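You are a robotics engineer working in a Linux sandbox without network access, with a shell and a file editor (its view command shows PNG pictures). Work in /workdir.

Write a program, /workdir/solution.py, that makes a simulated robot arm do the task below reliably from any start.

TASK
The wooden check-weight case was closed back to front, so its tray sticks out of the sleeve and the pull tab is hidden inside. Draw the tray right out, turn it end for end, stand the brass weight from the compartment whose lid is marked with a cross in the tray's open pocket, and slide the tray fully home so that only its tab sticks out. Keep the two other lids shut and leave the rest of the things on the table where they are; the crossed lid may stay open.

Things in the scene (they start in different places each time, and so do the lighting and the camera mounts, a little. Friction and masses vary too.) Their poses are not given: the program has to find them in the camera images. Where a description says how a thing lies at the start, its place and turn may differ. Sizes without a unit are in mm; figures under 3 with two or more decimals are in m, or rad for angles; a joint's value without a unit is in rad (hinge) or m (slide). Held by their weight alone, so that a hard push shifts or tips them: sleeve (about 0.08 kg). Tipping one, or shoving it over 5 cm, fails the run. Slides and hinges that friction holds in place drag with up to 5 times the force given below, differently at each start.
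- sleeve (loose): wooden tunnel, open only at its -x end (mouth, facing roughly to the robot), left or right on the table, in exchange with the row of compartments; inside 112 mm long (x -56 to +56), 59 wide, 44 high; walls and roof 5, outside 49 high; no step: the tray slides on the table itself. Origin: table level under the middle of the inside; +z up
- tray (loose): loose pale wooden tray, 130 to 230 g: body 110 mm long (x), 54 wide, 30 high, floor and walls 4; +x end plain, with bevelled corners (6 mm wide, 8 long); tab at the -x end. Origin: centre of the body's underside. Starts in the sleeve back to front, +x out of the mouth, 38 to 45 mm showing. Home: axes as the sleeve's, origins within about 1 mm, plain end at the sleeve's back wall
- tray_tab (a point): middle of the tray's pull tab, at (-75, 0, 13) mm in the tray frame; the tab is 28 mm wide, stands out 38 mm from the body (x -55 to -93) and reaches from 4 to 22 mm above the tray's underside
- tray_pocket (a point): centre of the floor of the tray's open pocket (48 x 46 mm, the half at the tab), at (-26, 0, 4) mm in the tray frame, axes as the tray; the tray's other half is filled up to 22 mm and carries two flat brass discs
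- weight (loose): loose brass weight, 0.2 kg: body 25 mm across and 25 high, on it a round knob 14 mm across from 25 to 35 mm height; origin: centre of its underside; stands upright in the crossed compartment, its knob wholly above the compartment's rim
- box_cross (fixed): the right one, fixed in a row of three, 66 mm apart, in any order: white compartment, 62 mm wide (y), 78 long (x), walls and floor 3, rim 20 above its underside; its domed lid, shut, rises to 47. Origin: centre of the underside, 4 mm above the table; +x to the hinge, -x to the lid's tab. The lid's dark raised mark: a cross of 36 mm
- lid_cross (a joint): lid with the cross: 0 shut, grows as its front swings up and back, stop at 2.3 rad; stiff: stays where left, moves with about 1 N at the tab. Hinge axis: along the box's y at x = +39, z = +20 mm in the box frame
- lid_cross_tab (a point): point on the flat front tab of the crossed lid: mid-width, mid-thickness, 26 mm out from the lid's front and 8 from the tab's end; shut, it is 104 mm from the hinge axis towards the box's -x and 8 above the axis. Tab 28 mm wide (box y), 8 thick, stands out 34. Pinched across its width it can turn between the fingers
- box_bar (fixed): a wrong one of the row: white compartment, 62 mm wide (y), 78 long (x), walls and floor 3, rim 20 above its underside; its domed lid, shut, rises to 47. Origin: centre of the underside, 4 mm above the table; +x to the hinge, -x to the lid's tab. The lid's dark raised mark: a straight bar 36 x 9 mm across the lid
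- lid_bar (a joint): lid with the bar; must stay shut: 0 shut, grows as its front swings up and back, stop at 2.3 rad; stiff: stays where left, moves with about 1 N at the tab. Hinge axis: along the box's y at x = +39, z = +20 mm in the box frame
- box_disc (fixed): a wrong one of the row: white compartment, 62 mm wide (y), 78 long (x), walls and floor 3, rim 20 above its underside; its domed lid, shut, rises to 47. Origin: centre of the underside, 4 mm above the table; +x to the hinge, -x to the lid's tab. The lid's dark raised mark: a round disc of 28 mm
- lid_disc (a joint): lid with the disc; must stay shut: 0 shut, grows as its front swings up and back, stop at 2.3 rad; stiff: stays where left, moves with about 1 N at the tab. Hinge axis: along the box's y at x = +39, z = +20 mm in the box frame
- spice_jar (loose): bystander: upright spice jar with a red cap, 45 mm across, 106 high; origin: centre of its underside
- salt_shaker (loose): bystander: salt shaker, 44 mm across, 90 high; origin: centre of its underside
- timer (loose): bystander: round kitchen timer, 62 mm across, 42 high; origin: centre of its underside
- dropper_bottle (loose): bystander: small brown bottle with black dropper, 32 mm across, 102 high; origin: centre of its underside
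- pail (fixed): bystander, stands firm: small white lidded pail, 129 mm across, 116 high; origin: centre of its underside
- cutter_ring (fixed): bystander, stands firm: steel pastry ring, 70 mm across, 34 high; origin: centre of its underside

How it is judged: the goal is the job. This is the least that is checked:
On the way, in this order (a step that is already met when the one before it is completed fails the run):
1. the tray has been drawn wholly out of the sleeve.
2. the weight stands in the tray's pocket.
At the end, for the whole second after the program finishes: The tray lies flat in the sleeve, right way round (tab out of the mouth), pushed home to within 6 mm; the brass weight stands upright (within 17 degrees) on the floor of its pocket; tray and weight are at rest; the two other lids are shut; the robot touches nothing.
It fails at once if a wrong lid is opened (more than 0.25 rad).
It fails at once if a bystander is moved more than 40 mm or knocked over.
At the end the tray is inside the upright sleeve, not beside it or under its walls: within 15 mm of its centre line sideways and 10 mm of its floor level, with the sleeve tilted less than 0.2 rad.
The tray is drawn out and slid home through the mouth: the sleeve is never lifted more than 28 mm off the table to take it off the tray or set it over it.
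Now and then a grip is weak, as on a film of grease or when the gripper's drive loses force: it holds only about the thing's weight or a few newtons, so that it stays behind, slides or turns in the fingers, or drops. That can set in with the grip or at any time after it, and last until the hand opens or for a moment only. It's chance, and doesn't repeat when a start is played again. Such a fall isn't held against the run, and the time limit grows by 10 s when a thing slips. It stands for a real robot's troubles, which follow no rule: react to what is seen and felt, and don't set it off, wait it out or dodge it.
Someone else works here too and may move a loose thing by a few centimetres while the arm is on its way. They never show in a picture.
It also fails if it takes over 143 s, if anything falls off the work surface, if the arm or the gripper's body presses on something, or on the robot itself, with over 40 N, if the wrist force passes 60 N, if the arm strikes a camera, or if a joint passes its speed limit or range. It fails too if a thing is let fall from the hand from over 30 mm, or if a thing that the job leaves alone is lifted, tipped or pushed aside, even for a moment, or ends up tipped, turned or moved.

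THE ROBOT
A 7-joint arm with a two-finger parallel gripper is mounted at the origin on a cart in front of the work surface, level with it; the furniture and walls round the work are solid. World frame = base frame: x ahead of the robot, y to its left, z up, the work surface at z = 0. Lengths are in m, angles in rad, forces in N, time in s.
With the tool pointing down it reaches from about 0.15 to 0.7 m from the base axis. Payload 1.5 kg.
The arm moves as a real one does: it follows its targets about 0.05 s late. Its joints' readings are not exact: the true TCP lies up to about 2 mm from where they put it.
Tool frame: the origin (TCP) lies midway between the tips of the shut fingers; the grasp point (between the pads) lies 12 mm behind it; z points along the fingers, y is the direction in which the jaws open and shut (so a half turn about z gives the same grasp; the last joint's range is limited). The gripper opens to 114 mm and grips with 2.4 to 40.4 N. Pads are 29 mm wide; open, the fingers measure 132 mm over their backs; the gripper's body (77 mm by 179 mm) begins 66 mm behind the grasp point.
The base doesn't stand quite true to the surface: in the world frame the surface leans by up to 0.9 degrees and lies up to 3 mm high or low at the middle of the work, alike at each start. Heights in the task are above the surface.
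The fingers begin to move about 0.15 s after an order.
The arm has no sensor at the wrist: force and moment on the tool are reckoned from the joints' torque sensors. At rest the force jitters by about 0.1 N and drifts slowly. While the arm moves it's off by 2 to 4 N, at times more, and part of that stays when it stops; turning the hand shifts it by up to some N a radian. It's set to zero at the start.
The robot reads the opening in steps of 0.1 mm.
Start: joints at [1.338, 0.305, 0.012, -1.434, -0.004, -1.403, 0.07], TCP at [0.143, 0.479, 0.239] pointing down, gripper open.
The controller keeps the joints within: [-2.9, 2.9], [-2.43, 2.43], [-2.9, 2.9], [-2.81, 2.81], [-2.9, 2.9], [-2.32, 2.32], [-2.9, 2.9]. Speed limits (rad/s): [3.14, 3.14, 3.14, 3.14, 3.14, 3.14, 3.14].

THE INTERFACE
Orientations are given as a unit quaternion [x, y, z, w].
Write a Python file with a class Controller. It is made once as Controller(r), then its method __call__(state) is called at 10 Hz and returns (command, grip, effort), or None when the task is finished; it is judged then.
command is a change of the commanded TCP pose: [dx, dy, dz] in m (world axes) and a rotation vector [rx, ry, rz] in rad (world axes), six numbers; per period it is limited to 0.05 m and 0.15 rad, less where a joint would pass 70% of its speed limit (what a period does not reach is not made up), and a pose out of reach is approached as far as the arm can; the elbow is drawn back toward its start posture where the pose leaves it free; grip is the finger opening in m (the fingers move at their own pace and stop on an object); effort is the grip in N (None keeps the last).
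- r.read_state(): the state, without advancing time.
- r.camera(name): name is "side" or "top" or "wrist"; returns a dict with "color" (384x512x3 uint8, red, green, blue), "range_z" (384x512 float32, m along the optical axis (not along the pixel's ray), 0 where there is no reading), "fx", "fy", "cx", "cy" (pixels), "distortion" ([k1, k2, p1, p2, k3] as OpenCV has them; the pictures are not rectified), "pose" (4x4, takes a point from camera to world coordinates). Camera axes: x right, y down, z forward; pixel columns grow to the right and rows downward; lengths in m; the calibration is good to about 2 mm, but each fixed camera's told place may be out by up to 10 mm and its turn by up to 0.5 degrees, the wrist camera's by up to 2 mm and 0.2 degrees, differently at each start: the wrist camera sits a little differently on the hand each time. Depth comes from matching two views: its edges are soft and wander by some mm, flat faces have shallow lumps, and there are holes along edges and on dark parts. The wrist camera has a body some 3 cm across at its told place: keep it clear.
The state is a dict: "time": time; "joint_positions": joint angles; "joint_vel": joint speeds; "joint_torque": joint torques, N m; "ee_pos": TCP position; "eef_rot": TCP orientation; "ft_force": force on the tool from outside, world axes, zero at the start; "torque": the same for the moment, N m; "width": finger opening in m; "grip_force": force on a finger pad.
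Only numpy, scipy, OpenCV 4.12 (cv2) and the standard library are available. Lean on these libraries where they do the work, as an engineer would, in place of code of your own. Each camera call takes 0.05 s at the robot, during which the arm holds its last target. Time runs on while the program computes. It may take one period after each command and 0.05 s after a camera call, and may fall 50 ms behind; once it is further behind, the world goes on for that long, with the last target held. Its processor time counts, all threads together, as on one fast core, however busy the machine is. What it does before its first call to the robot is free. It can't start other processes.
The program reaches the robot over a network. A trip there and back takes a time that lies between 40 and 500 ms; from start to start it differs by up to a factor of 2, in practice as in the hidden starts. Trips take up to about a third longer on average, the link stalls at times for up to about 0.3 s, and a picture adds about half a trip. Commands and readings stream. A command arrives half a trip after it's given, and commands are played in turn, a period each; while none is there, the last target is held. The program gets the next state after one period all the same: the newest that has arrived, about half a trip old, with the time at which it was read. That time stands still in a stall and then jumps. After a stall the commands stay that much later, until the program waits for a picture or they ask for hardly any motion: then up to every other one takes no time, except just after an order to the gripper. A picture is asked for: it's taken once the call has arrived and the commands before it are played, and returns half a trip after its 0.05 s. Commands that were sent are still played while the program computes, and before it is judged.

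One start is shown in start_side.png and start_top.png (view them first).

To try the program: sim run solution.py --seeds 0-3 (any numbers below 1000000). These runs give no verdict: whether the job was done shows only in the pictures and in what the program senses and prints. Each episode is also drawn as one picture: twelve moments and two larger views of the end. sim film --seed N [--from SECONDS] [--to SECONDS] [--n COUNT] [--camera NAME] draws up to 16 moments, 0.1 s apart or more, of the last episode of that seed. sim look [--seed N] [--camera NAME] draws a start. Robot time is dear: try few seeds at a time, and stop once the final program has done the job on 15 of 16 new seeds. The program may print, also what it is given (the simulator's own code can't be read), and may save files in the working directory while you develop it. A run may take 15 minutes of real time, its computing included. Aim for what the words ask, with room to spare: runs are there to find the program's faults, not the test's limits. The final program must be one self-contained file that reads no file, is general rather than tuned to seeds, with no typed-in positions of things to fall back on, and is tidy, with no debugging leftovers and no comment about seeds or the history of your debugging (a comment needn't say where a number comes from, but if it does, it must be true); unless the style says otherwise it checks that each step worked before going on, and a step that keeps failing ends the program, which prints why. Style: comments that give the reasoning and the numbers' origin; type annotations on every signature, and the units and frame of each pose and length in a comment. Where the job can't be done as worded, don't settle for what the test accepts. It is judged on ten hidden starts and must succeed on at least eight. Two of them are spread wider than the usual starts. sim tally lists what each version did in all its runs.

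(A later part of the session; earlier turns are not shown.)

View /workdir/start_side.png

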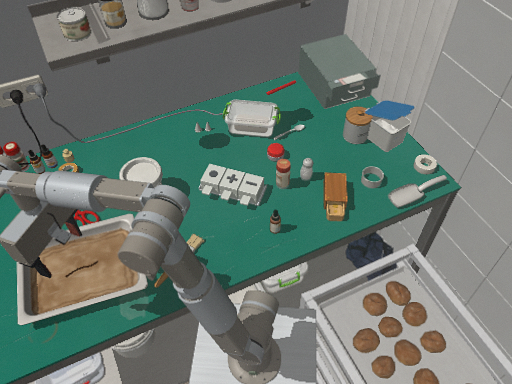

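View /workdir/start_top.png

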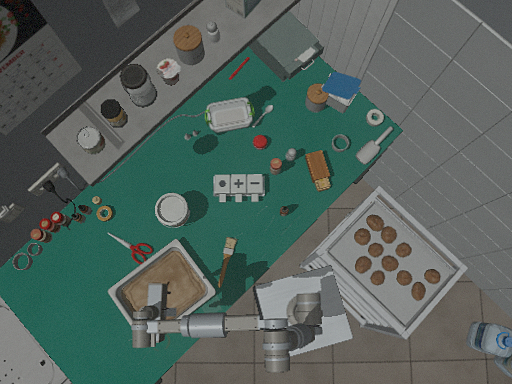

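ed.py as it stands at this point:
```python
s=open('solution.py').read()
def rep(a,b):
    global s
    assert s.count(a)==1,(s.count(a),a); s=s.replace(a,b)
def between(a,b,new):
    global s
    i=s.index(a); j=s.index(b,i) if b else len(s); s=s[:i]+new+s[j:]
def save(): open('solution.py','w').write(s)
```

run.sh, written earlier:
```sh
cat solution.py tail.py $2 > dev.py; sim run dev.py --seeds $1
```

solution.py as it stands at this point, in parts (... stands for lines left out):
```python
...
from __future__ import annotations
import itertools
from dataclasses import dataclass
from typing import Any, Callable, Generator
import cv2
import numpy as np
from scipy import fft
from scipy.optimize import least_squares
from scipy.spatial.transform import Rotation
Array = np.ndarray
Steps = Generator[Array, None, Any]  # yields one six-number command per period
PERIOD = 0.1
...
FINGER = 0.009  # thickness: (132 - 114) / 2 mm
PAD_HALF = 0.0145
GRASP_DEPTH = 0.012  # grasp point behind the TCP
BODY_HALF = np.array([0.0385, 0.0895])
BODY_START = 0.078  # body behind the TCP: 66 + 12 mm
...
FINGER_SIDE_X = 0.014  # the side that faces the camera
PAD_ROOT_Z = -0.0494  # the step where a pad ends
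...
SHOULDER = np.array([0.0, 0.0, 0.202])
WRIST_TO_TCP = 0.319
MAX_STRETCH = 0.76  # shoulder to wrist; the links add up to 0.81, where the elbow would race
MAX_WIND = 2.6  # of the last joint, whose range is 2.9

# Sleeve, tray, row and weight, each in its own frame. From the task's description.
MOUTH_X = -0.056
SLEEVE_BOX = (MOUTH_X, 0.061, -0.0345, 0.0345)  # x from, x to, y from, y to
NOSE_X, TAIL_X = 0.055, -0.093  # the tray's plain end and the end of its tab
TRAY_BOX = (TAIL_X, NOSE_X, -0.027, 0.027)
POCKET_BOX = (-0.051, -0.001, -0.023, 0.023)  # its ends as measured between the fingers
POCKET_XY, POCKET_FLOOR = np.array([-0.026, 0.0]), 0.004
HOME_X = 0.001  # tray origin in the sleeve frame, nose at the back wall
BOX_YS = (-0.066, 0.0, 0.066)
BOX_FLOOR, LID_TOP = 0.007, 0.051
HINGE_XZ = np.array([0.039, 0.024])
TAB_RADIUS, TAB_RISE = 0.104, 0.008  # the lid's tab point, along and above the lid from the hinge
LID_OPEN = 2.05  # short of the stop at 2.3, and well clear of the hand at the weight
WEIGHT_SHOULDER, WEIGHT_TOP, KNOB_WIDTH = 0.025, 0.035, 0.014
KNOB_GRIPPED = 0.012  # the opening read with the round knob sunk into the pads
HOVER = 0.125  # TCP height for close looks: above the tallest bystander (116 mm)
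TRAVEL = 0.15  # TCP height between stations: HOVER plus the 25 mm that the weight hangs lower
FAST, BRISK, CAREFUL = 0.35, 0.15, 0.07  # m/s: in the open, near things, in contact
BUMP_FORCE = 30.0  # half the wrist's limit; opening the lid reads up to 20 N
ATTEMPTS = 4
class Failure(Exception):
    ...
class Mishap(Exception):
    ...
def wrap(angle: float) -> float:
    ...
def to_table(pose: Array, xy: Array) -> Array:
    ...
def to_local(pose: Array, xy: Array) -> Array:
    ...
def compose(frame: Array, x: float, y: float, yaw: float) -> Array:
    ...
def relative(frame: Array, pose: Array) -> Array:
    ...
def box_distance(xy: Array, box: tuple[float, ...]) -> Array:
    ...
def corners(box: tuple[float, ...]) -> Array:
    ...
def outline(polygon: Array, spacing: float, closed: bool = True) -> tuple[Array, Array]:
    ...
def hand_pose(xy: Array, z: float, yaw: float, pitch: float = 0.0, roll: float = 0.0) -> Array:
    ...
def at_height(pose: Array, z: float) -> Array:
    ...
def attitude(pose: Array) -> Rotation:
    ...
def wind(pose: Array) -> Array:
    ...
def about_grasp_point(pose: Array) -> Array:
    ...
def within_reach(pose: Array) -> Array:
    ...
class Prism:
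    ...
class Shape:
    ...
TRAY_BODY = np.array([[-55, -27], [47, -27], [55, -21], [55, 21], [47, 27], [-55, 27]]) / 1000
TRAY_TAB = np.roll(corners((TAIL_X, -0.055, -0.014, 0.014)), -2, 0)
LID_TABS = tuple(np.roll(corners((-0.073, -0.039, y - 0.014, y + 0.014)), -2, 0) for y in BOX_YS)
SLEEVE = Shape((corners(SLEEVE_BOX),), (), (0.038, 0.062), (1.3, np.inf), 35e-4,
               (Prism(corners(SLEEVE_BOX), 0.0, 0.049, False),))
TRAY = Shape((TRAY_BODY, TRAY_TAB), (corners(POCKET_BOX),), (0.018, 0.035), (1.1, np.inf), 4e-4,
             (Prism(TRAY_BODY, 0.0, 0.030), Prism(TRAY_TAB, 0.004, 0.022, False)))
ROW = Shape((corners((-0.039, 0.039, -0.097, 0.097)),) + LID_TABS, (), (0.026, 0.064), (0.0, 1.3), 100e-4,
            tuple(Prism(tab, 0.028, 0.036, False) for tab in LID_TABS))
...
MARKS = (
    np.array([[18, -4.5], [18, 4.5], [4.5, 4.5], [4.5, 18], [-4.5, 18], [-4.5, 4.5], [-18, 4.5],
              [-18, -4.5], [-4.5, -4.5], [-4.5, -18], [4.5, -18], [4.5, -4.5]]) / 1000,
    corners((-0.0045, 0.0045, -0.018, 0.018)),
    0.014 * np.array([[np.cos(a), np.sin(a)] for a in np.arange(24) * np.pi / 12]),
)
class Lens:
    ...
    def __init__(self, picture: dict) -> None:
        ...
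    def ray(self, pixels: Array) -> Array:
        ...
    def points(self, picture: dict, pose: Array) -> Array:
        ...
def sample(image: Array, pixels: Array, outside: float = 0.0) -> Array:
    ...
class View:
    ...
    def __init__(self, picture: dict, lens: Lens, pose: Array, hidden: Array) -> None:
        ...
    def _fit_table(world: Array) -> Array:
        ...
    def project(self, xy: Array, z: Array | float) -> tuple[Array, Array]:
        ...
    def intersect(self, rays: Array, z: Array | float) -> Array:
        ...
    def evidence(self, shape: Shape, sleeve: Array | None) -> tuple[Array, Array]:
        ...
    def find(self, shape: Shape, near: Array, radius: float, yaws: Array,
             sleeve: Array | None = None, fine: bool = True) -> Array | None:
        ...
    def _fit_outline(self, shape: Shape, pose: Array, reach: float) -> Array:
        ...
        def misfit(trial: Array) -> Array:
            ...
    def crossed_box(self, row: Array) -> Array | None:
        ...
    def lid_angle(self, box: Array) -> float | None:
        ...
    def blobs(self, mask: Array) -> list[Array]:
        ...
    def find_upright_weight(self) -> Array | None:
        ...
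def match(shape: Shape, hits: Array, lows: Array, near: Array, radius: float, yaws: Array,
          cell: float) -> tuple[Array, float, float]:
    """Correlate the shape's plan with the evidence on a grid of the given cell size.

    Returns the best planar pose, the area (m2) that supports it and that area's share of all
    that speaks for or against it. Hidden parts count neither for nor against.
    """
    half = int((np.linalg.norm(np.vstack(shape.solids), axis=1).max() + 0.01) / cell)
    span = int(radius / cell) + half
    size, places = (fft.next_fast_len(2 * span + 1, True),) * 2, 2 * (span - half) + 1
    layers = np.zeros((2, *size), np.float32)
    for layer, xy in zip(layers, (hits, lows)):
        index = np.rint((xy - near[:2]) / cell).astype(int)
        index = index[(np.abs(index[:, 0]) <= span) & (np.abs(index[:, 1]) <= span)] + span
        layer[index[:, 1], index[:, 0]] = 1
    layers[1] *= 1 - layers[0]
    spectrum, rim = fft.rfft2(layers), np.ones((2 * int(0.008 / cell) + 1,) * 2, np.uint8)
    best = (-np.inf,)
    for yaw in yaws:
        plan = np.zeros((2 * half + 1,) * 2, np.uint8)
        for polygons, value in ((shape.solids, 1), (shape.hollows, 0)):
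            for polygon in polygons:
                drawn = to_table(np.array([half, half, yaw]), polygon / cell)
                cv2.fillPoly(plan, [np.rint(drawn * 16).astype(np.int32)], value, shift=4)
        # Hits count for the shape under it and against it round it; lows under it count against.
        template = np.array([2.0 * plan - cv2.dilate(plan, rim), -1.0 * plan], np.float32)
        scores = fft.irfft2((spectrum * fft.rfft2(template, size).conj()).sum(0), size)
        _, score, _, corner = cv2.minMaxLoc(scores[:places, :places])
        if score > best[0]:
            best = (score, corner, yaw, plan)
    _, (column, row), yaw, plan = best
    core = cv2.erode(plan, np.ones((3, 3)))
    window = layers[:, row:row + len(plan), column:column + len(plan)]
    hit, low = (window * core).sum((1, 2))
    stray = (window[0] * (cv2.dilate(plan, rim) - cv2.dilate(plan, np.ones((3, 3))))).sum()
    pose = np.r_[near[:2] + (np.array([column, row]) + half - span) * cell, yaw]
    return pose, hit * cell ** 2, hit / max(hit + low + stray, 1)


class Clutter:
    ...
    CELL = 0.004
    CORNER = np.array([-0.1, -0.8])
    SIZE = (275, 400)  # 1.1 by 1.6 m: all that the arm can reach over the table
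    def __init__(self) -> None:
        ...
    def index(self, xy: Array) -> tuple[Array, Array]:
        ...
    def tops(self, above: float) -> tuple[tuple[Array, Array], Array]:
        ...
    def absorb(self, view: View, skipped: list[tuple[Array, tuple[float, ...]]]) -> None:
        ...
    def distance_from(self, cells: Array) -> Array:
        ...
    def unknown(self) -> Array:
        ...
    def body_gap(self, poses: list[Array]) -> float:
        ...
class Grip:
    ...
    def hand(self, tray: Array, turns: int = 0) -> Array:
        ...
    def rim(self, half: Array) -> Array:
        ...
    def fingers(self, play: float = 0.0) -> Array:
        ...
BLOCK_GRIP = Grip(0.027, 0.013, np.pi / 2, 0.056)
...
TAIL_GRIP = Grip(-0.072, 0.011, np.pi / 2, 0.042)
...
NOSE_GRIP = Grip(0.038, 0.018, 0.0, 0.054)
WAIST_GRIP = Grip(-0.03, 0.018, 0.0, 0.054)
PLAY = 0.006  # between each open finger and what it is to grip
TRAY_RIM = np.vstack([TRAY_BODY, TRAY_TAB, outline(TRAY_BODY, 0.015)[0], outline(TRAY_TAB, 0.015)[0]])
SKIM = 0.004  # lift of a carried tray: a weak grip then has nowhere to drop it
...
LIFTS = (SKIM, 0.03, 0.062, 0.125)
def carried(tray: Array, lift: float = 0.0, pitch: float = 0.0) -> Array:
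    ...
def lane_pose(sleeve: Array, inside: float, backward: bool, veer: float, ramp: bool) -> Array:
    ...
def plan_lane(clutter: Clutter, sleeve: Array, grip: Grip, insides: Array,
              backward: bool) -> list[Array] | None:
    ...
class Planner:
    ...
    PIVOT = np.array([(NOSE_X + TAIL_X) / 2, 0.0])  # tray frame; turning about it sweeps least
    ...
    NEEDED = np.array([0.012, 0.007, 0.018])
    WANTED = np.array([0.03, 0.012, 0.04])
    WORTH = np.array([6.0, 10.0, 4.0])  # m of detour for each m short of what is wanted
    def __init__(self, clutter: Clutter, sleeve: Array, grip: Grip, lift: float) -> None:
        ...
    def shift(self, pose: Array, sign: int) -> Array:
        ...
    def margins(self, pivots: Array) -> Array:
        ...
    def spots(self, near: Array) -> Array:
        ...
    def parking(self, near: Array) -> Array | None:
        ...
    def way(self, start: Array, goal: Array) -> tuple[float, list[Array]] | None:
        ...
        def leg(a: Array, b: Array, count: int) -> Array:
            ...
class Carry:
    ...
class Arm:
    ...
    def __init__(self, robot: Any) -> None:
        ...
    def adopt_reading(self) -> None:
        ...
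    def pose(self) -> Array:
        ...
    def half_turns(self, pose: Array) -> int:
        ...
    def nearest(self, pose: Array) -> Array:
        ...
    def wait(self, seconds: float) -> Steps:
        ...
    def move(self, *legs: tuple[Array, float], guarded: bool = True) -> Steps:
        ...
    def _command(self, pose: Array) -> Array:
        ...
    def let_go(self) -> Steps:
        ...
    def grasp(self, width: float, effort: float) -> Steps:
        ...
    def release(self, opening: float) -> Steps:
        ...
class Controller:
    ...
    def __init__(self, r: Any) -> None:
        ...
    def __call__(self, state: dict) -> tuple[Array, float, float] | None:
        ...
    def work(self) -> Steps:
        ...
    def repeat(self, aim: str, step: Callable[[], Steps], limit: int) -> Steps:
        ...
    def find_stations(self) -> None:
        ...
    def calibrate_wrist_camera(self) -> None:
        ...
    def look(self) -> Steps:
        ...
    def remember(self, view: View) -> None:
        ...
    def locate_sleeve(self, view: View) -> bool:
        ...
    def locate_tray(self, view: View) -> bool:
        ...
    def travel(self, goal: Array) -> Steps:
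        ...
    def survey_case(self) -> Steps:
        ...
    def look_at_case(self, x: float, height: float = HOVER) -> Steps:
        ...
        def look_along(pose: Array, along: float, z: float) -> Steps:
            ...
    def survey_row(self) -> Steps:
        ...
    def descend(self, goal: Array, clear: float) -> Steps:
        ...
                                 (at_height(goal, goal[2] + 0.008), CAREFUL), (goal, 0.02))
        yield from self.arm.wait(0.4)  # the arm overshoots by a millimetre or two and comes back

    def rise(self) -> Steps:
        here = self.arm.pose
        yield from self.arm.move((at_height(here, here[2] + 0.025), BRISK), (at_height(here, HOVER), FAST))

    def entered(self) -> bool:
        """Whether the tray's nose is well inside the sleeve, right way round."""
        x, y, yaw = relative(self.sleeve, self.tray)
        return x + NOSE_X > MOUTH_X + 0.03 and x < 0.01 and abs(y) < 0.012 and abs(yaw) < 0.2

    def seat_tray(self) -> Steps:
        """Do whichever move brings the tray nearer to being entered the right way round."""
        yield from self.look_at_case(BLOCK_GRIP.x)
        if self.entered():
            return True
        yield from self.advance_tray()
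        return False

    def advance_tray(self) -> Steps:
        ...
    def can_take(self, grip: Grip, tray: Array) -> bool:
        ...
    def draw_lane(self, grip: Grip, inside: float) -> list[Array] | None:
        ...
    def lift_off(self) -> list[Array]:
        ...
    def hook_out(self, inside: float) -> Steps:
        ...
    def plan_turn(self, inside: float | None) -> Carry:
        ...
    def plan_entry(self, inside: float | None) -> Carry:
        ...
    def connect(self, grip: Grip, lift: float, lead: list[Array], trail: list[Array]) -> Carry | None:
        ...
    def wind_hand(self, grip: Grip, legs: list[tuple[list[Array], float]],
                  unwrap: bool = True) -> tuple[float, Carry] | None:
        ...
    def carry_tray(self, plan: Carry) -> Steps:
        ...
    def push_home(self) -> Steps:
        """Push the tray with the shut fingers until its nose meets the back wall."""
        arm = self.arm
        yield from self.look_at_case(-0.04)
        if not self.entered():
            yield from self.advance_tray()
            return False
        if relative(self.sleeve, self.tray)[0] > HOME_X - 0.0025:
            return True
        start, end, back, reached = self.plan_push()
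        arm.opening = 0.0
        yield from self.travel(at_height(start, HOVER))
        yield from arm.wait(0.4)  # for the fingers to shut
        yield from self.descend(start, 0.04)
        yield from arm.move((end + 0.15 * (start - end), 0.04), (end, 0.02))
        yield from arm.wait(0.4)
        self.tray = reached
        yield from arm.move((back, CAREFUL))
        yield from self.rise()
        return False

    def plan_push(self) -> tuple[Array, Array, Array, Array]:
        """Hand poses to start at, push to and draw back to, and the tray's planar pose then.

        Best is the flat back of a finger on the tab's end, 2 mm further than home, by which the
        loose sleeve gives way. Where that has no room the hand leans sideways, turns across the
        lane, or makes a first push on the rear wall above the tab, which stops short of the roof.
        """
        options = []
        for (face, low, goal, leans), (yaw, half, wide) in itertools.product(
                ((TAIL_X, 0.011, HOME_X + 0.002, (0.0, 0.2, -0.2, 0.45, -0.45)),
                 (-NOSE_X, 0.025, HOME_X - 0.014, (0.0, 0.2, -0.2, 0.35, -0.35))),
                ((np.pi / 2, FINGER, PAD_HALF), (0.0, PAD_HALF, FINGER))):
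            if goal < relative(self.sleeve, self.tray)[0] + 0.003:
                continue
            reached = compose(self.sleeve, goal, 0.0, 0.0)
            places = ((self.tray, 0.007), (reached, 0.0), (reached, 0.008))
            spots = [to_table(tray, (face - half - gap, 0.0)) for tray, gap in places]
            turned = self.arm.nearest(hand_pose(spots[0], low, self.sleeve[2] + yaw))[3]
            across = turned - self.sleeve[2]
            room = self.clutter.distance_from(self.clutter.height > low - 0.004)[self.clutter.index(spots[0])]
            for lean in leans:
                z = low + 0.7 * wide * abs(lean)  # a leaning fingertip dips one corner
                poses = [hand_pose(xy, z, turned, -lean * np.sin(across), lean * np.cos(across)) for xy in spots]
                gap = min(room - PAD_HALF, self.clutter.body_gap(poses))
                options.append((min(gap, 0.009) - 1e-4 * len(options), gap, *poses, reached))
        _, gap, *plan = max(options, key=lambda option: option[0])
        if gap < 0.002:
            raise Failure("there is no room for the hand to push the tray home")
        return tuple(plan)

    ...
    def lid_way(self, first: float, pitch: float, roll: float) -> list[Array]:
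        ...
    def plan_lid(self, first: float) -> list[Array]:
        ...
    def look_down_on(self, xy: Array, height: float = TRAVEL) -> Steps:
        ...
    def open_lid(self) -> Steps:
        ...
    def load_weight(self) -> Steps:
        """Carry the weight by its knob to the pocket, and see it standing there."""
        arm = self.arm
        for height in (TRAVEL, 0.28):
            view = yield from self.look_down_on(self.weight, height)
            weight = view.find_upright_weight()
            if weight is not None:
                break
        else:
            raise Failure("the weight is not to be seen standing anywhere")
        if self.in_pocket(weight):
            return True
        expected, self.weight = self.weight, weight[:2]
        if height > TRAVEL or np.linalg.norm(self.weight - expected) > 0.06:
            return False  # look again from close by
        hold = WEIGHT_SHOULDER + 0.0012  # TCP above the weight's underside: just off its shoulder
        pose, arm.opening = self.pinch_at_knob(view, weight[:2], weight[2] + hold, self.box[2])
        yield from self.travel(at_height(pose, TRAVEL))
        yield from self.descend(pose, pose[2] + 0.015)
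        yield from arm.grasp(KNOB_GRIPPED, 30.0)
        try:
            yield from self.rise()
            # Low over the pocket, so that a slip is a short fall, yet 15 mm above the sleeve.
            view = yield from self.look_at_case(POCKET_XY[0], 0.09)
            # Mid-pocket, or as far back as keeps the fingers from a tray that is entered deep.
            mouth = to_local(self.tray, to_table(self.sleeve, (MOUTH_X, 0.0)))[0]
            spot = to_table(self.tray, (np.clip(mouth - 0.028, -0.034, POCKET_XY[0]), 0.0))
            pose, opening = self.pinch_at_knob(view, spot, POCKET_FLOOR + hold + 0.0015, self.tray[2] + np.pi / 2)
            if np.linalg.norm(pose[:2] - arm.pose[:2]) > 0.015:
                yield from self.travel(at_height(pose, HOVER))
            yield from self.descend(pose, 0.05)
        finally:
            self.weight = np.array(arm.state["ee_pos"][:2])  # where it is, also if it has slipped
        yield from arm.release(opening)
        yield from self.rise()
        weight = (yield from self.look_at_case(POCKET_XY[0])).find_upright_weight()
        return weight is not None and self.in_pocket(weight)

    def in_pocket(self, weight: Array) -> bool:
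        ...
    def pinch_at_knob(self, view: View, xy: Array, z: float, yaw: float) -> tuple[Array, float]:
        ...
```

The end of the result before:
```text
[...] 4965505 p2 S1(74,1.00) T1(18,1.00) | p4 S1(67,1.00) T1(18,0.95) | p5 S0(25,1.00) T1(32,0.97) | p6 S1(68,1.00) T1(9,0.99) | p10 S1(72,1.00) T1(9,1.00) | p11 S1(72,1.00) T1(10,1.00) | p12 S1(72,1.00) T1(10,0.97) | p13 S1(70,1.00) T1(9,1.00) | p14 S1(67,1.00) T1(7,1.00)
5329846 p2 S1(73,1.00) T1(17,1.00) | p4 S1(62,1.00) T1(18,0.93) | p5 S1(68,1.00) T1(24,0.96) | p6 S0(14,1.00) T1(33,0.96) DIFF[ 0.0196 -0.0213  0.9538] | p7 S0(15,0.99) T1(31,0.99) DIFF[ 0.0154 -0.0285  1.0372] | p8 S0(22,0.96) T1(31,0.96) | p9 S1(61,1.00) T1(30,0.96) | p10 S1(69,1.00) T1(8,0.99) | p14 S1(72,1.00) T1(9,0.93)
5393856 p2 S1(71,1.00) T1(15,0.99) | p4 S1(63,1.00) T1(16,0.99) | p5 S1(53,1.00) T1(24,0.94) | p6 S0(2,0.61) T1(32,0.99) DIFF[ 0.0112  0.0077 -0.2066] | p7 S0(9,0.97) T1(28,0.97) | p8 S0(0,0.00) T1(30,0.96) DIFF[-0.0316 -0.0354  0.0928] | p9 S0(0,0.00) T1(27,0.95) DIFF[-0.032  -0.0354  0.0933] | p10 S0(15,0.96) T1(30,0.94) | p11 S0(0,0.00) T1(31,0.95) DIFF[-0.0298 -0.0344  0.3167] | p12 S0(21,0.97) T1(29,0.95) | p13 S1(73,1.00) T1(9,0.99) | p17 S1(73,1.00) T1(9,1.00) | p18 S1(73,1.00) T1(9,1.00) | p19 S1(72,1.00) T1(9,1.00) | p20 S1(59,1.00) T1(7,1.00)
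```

```bash
cd /workdir; python3 - <<'E'
from ed import *
rep("cv2.dilate(plan, rim) - cv2.dilate(plan, np.ones((3, 3)))","cv2.dilate(plan, rim) - cv2.dilate(plan, np.ones((5, 5)))")
between("    def entered(","    def seat_tray(",'''    def tab(self) -> Array:
        """The middle of the tray's tab, sleeve frame: the best known point once the tray is in."""
        return to_local(self.sleeve, to_table(self.tray, (TAB_X, 0.0)))

    def short_of_home(self) -> float:
        return HOME_X + TAB_X - self.tab()[0]

    def entered(self) -> bool:
        """Whether the tray is right way round with 30 mm or more of its 110 inside the sleeve."""
        return (-0.01 < self.short_of_home() < 0.082 and abs(self.tab()[1]) < 0.02
                and abs(wrap(self.tray[2] - self.sleeve[2])) < 0.3)

''')
rep("NOSE_X, TAIL_X = 0.055, -0.093  # the tray's plain end and the end of its tab","NOSE_X, TAB_X, TAIL_X = 0.055, -0.075, -0.093  # the tray's plain end, its tab's middle and end")
rep("if relative(self.sleeve, self.tray)[0] > HOME_X - 0.0025:","if self.short_of_home() < 0.0025:")
rep("if goal < relative(self.sleeve, self.tray)[0] + 0.003:","if goal < HOME_X - self.short_of_home() + 0.003:")
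save()
E
sh run.sh 110-117 > o2.txt; grep -v -e "case dS" -e calib -e drawn o2.txt
```

```text
seed 110: ran (72.59 s, 0.72 s of it while the program computed)
  peaks (forces smoothed over 0.04 s; joint_speed as a share of its limit): {'wrist_N': 16.56, 'joint_speed': 0.59}
  printed:
         carry grip 0.027 maxlift 0.004 ramp False lead_end [-0.163   0.     -3.1416] end [-0.137  0.     0.   ] bodygap 0.047
      21.8    grasp 55.8 F 35.0 err [-0.   0.1 -0.3] [-5.4  2.8 -0.3]
         carry grip -0.072 maxlift 0.004 ramp False lead_end [-0.061 -0.     0.   ] end [-0.061 -0.     0.   ] bodygap 0.056
      33.2    grasp 41.8 F 35.0 err [-0.3  0.2 -0.5] [-0.3  0.9 -0.5]
      41.2 p8 box [ 0.5666  0.0979 -0.0518] row [ 0.57    0.1638 -0.0518]
      44.1    grasp 27.9 F 15.0 err [-0.3  0.  -1.1] [-2.5 -0.   2.1]
           lid_angle 2.016394766638256
           find_upright_weight [0.5677 0.1008 0.0064]
         knob at [0.001 0.003] turn 0.00 0.026 gap 0.035
      53.4    grasp 11.6 F 30.0 err [ 0.1 -0.2  0. ] [-3.2  0.3 -0.6]
         knob at [-0.0398 -0.3188] turn -9.42 0.026 gap 0.058
           find_upright_weight [ 0.5091 -0.2186  0.004 ]
         push [ 0.011  -1.5708  0.      0.    ] gap 0.057
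    Done: the tray is home with the weight in its pocket.
    tag 6042126 cpu 5.4 weak [(21.9, 10.4)]
seed 111: ran (73.48 s, 0.93 s of it while the program computed)
  peaks (forces smoothed over 0.04 s; joint_speed as a share of its limit): {'wrist_N': 12.46, 'joint_speed': 0.45}
  printed:
         carry grip 0.027 maxlift 0.004 ramp False lead_end [-0.1582 -0.0316 -2.8416] end [-0.1442 -0.0747  0.    ] bodygap 0.035
      17.6    grasp 55.8 F 35.0 err [ 0.2  0.1 -0.2] [-0.8 -0.   0.4]
         carry grip -0.03 maxlift 0.004 ramp False lead_end [-0.1465 -0.069  -0.0216] end [-0.061 -0.     0.   ] bodygap 0.010
      33.2    grasp 53.8 F 35.0 err [-0.9 -0.2 -0.5] [-0.9 -0.4 -0.1]
      43.5 p9 box [ 0.5194 -0.1569  0.2819] row [ 0.5194 -0.1569  0.2819]
      46.2    grasp 27.9 F 15.0 err [ 0.2 -0.6 -1.2] [-0.1 -2.3  0.1]
           lid_angle 2.032715820424161
           find_upright_weight [ 0.5159 -0.1633  0.0065]
         knob at [-0.0052 -0.0051] turn 0.00 0.026 gap 0.045
      55.0    grasp 11.4 F 30.0 err [ 0.3 -0.5  0. ] [-1.2 -1.3 -0.1]
         knob at [0.0692 0.3605] turn 0.00 0.026 gap 0.108
           find_upright_weight [0.4854 0.2077 0.004 ]
         push [ 0.011   1.5708 -0.      0.    ] gap 0.104
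    Done: the tray is home with the weight in its pocket.
    tag 6024732 cpu 6.8 weak []
seed 112: ran (83.53 s, 0.93 s of it while the program computed)
  peaks (forces smoothed over 0.04 s; joint_speed as a share of its limit): {'wrist_N': 12.23, 'joint_speed': 0.49}
  printed:
         carry grip 0.027 maxlift 0.030 ramp True lead_end [-0.163   0.     -3.1416] end [-0.1486 -0.0661  0.    ] bodygap 0.024
      19.6    grasp 55.8 F 35.0 err [ 0.   0.1 -0.2] [ 0.6 -0.6  1.6]
         carry grip -0.03 maxlift 0.030 ramp True lead_end [-0.1504 -0.0661 -0.0025] end [-0.061  0.     0.   ] bodygap 0.053
      35.7    grasp 53.8 F 35.0 err [ 0.1  0.  -0. ] [ 0.5 -1.5  1.3]
      45.8 p9 box [ 0.5543 -0.0721  0.0601] row [ 0.5582 -0.138   0.0601]
      48.8    grasp 27.9 F 15.0 err [-0.  -0.2 -0.8] [ 0.6 -2.6  4.2]
           lid_angle 2.018038124575312
           find_upright_weight [ 0.5519 -0.073   0.0065]
         knob at [-0.0024 -0.0007] turn 0.00 0.026 gap 0.020
      58.3    grasp 11.8 F 30.0 err [ 0.2  0.1 -0. ] [ 1.2 -1.1  0.3]
         knob at [-0.1145  0.2361] turn -6.28 0.026 gap 0.081
           find_upright_weight [0.425  0.1563 0.0041]
         push [ 0.025   1.5708 -0.      0.    ] gap 0.079
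         push [ 0.011   1.5708 -0.      0.    ] gap 0.077
    Done: the tray is home with the weight in its pocket.
    tag 6094629 cpu 6.8 weak []
seed 113: ran (72.01 s, 0.68 s of it while the program computed)
  peaks (forces smoothed over 0.04 s; joint_speed as a share of its limit): {'wrist_N': 10.58, 'joint_speed': 0.53}
  printed:
         carry grip 0.027 maxlift 0.004 ramp False lead_end [-0.1625 -0.0107 -3.0416] end [-0.137 -0.     0.   ] bodygap 0.036
      19.4    grasp 55.8 F 35.0 err [ 0.  -0.1 -0.1] [-2.8  1.8  2.7]
         carry grip -0.072 maxlift 0.004 ramp False lead_end [-0.061  0.     0.   ] end [-0.061  0.     0.   ] bodygap 0.093
      31.7    grasp 41.8 F 35.0 err [ 0.2 -0.  -0.9] [-2.1 -2.5  1.3]
      39.8 p8 box [ 0.492  -0.2685 -0.0988] row [ 0.4985 -0.2028 -0.0988]
      42.6    grasp 27.9 F 15.0 err [ 0.2  0.4 -0.1] [-0.5  0.3  0.4]
           lid_angle 2.0237353529574316
           find_upright_weight [ 0.4893 -0.2662  0.0065]
         knob at [-0.0029  0.0021] turn 0.00 0.026 gap 0.042
      52.1    grasp 11.5 F 30.0 err [ 0.1  0.1 -0. ] [ 0.4 -0.9  2.5]
         knob at [-0.077   0.4158] turn -3.14 0.026 gap 0.087
           find_upright_weight [0.4561 0.1518 0.004 ]
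         push [ 0.011  -1.5708  0.      0.    ] gap 0.089
    Done: the tray is home with the weight in its pocket.
    tag 6024716 cpu 5.4 weak []
seed 114: ran (67.71 s, 0.66 s of it while the program computed)
  peaks (forces smoothed over 0.04 s; joint_speed as a share of its limit): {'wrist_N': 11.77, 'joint_speed': 0.52}
  printed:
         carry grip 0.027 maxlift 0.004 ramp False lead_end [-0.163   0.     -3.1416] end [-0.137  0.     0.   ] bodygap 0.068
      18.4    grasp 55.8 F 35.0 err [-0.  -0.  -0.3] [-3.7 -0.5 -0.9]
         carry grip -0.072 maxlift 0.004 ramp False lead_end [-0.061  0.     0.   ] end [-0.061  0.     0.   ] bodygap 0.091
      29.6    grasp 41.8 F 35.0 err [-0.6  0.5 -0.5] [ 0.7  1.  -2.1]
      37.1 p8 box [0.6374 0.1955 0.1289] row [0.6374 0.1955 0.1289]
      39.9    grasp 27.9 F 15.0 err [-0.2 -0.1 -1.1] [-1.2  0.2  1.7]
           lid_angle 2.0333835848738473
           find_upright_weight [0.6361 0.1894 0.0064]
         knob at [-0.002  -0.0059] turn 0.00 0.026 gap 0.042
      48.6    grasp 11.6 F 30.0 err [ 0.2  0.2 -0. ] [-0.7 -0.9  0.4]
         knob at [-0.1906 -0.442 ] turn -6.28 0.026 gap 0.094
           find_upright_weight [ 0.5048 -0.2666  0.004 ]
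         push [ 0.011   1.5708 -0.      0.    ] gap 0.079
    Done: the tray is home with the weight in its pocket.
    tag 6333907 cpu 4.9 weak []
seed 115: ran (71.2 s, 0.62 s of it while the program computed)
  peaks (forces smoothed over 0.04 s; joint_speed as a share of its limit): {'wrist_N': 12.94, 'joint_speed': 0.5}
  printed:
         carry grip 0.027 maxlift 0.004 ramp False lead_end [-0.163  -0.     -3.1416] end [-0.137 -0.     0.   ] bodygap 0.034
      19.7    grasp 55.8 F 35.0 err [ 0.1  0.  -0.2] [3.6 1.4 1.4]
         carry grip -0.072 maxlift 0.004 ramp False lead_end [-0.061  0.     0.   ] end [-0.061  0.     0.   ] bodygap 0.041
      31.5    grasp 41.8 F 35.0 err [-0.1  0.2 -0.5] [ 0.1  1.6 -0.2]
      39.8 p8 box [ 0.5421  0.1366 -0.1359] row [ 0.5421  0.1366 -0.1359]
      42.6    grasp 27.9 F 15.0 err [ 0.  -0.1 -0.9] [1.8 0.7 1.6]
           lid_angle 2.023202901659904
           find_upright_weight [0.5341 0.1392 0.0067]
         knob at [-0.0082  0.0014] turn 0.00 0.026 gap 0.047
      52.0    grasp 11.5 F 30.0 err [ 0.1 -0.  -0. ] [1.7 2.4 0.7]
         knob at [-0.0131 -0.2749] turn -9.42 0.026 gap 0.038
           find_upright_weight [ 0.4906 -0.1339  0.0042]
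         push [ 0.011  -1.5708  0.      0.    ] gap 0.037
    Done: the tray is home with the weight in its pocket.
    tag 6341514 cpu 4.8 weak [(19.8, 19.7)]
seed 116: ran (74.28 s, 1.0 s of it while the program computed)
  peaks (forces smoothed over 0.04 s; joint_speed as a share of its limit): {'wrist_N': 11.87, 'joint_speed': 0.5}
  printed:
         carry grip 0.027 maxlift 0.030 ramp False lead_end [-0.1609  0.0213  2.9416] end [-0.1396  0.0474  0.    ] bodygap 0.041
      18.4    grasp 55.8 F 35.0 err [ 0.1  0.1 -0.2] [-4.5 -0.8  0.6]
         carry grip -0.03 maxlift 0.004 ramp False lead_end [-0.1405  0.048  -0.0077] end [-0.061 -0.     0.   ] bodygap 0.056
      33.5    grasp 53.9 F 35.0 err [-0.3 -0.5 -1.3] [-0.8 -2.1 -0.2]
      42.9 p9 box [ 0.5245 -0.1685  0.046 ] row [ 0.5245 -0.1685  0.046 ]
      45.7    grasp 27.9 F 15.0 err [-0.  -0.4 -0.5] [-0.5 -3.6  0.8]
           lid_angle 2.022808300309294
           find_upright_weight [ 0.5203 -0.1646  0.0066]
         knob at [-0.004   0.0041] turn 0.00 0.026 gap 0.043
      54.7    grasp 11.6 F 30.0 err [ 0.1 -0.1  0. ] [-0.7 -1.7  1.9]
         knob at [-0.0916  0.4658] turn -9.42 0.026 gap 0.058
           find_upright_weight [0.4118 0.2914 0.0041]
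         push [ 0.011  -1.5708  0.      0.    ] gap 0.063
    Done: the tray is home with the weight in its pocket.
    tag 6377443 cpu 7.0 weak []
seed 117: ran (69.84 s, 0.53 s of it while the program computed)
  peaks (forces smoothed over 0.04 s; joint_speed as a share of its limit): {'wrist_N': 10.92, 'joint_speed': 0.54}
  printed:
         carry grip 0.027 maxlift 0.004 ramp False lead_end [-0.163  -0.     -3.1416] end [-0.137 -0.     0.   ] bodygap 0.044
      19.0    grasp 55.8 F 35.0 err [ 0.1 -0.5  0. ] [-0.5  0.3  0.4]
         carry grip -0.072 maxlift 0.004 ramp False lead_end [-0.061  0.     0.   ] end [-0.061  0.     0.   ] bodygap 0.043
      30.4    grasp 41.8 F 35.0 err [ 0.1 -0.1 -1. ] [-6.4  3.  -0.5]
      38.4 p8 box [ 0.5419 -0.1835 -0.2033] row [ 0.5286 -0.2482 -0.2033]
      41.3    grasp 27.9 F 15.0 err [-0.6  0.1 -0.4] [-4.9 -1.2  0.9]
           lid_angle 2.0169065317877375
           find_upright_weight [ 0.5356 -0.1791  0.0064]
         knob at [-0.0071  0.0031] turn 0.00 0.026 gap 0.045
      50.7    grasp 11.5 F 30.0 err [ 0.1  0.  -0. ] [-5.7 -0.2  2.5]
         knob at [-0.109   0.2757] turn -3.14 0.026 gap 0.052
           find_upright_weight [0.4893 0.1081 0.0034]
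         push [ 0.011  -1.5708  0.      0.    ] gap 0.045
    Done: the tray is home with the weight in its pocket.
    tag 6393373 cpu 5.2 weak []
8 run
```

```bash
cd /workdir; python3 - <<'E'
from ed import *
rep('''            yield from self.descend(pose, 0.05)
''','''            arm.effort = 15.0  # a weight that has sagged then slides back up instead of jamming
            yield from self.descend(pose, 0.05)
''')
save()
E
echo "{4:0.2,5:1.5}" > faults.txt; sh run.sh 114-115 fault.py > o3.txt; echo "{4:3.7}" > faults.txt;  sh run.sh 117 fault.py >> o3.txt; grep -v -e "case dS" -e calib -e drawn -e carry o3.txt
```

```text
seed 114: ran (55.04 s, 0.38 s of it while the program computed)
  peaks (forces smoothed over 0.04 s; joint_speed as a share of its limit): {'wrist_N': 11.67, 'joint_speed': 0.52}
  printed:
      18.4    grasp 55.8 F 35.0 err [-0.  -0.  -0.3] [-3.7 -0.5 -0.9]
      29.6    grasp 41.8 F 35.0 err [-0.6  0.5 -0.5] [ 1.   1.2 -2. ]
      37.1 p8 box [0.6374 0.1956 0.1291] row [0.6374 0.1956 0.1291]
      40.0    grasp 27.9 F 15.0 err [-0.3 -0.2 -1.1] [-0.9  0.5  1.8]
           lid_angle 2.03115979940545
           find_upright_weight [0.6359 0.1893 0.0064]
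         knob at [-0.0022 -0.0061] turn 0.00 0.026 gap 0.042
      48.7    grasp 11.6 F 30.0 err [ 0.2  0.  -0. ] [-1.7 -1.   0.2]
      48.8 *** FAULT grasp 4 [ 0.6359  0.1893  0.0469  0.1291  0.     -0.    ]
    49.9 s, trying to put the weight into the pocket: the thing slipped out of the fingers.
           find_upright_weight None
           find_upright_weight None
    Stopped: the weight is not to be seen standing anywhere.
    tag 6710779 cpu 3.6 weak [(29.7, 10.2), (30.7, 9.9), (49.6, 0.0)]
seed 115: ran (71.64 s, 0.42 s of it while the program computed)
  peaks (forces smoothed over 0.04 s; joint_speed as a share of its limit): {'wrist_N': 13.03, 'joint_speed': 0.56}
  printed:
      22.0    grasp 55.8 F 35.0 err [ 0.1  0.1 -0.3] [ 3.1  0.4 -0.5]
      33.8    grasp 41.8 F 35.0 err [-0.2  0.2 -0.4] [ 1.  -0.4 -0.6]
      42.1 p8 box [ 0.5422  0.1366 -0.1365] row [ 0.5422  0.1366 -0.1365]
      45.0    grasp 27.9 F 15.0 err [ 0.  -0.1 -1. ] [2.3 0.8 3.2]
           lid_angle 2.0247769525552513
           find_upright_weight [0.5344 0.1396 0.0067]
         knob at [-0.0082  0.0019] turn 0.00 0.026 gap 0.047
      54.4    grasp 11.5 F 30.0 err [ 0.  -0.2  0. ] [1.7 0.8 0.3]
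      54.5 *** FAULT grasp 4 [ 0.5344  0.1396  0.0472 -0.1365  0.     -0.    ]
    55.9 s, trying to put the weight into the pocket: the thing slipped out of the fingers.
           find_upright_weight [0.5401 0.1332 0.0067]
         knob at [-0.0016 -0.0036] turn 0.00 0.026 gap 0.041
      61.4    grasp 11.5 F 30.0 err [-0.2  0.1 -0.3] [2.3 1.3 0.3]
      62.8 *** FAULT grasp 5 [ 0.5138 -0.0099  0.15   -0.8014 -0.      0.    ]
         knob at [-0.0135 -0.2753] turn -9.42 0.026 gap 0.037
    65.0 s, trying to put the weight into the pocket: the thing slipped out of the fingers.
           find_upright_weight None
           find_upright_weight None
    Stopped: the weight is not to be seen standing anywhere.
    tag 6760238 cpu 4.7 weak [(55.2, 0.0), (63.9, 0.0)]
2 run
seed 117: ran (69.98 s, 0.53 s of it while the program computed)
  peaks (forces smoothed over 0.04 s; joint_speed as a share of its limit): {'wrist_N': 11.34, 'joint_speed': 0.6}
  printed:
      19.2    grasp 55.8 F 35.0 err [ 0.1 -0.5  0. ] [-0.1  0.2  0.7]
      30.6    grasp 41.8 F 35.0 err [ 0.2 -0.1 -1. ] [-5.8  3.4 -0. ]
      38.6 p8 box [ 0.5418 -0.1835 -0.2022] row [ 0.5285 -0.2482 -0.2022]
      41.6    grasp 27.9 F 15.0 err [-0.5  0.2 -0.4] [-3.5 -1.7  0.9]
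           lid_angle 2.0198481879497403
           find_upright_weight [ 0.5356 -0.1788  0.0063]
         knob at [-0.0071  0.0034] turn 0.00 0.026 gap 0.045
      51.0    grasp 11.5 F 30.0 err [ 0.  -0.1  0. ] [-4.2 -1.9  2.6]
         knob at [-0.1087  0.2758] turn -3.14 0.026 gap 0.052
      55.3 *** FAULT grasp 4 [ 0.4907  0.1085  0.0371 -1.6642  0.     -0.    ]
           find_upright_weight [0.4901 0.1102 0.0036]
         push [ 0.011  -1.5708  0.      0.    ] gap 0.045
    Done: the tray is home with the weight in its pocket.
    tag 7065370 cpu 4.9 weak [(55.9, 9.2)]
1 run
```

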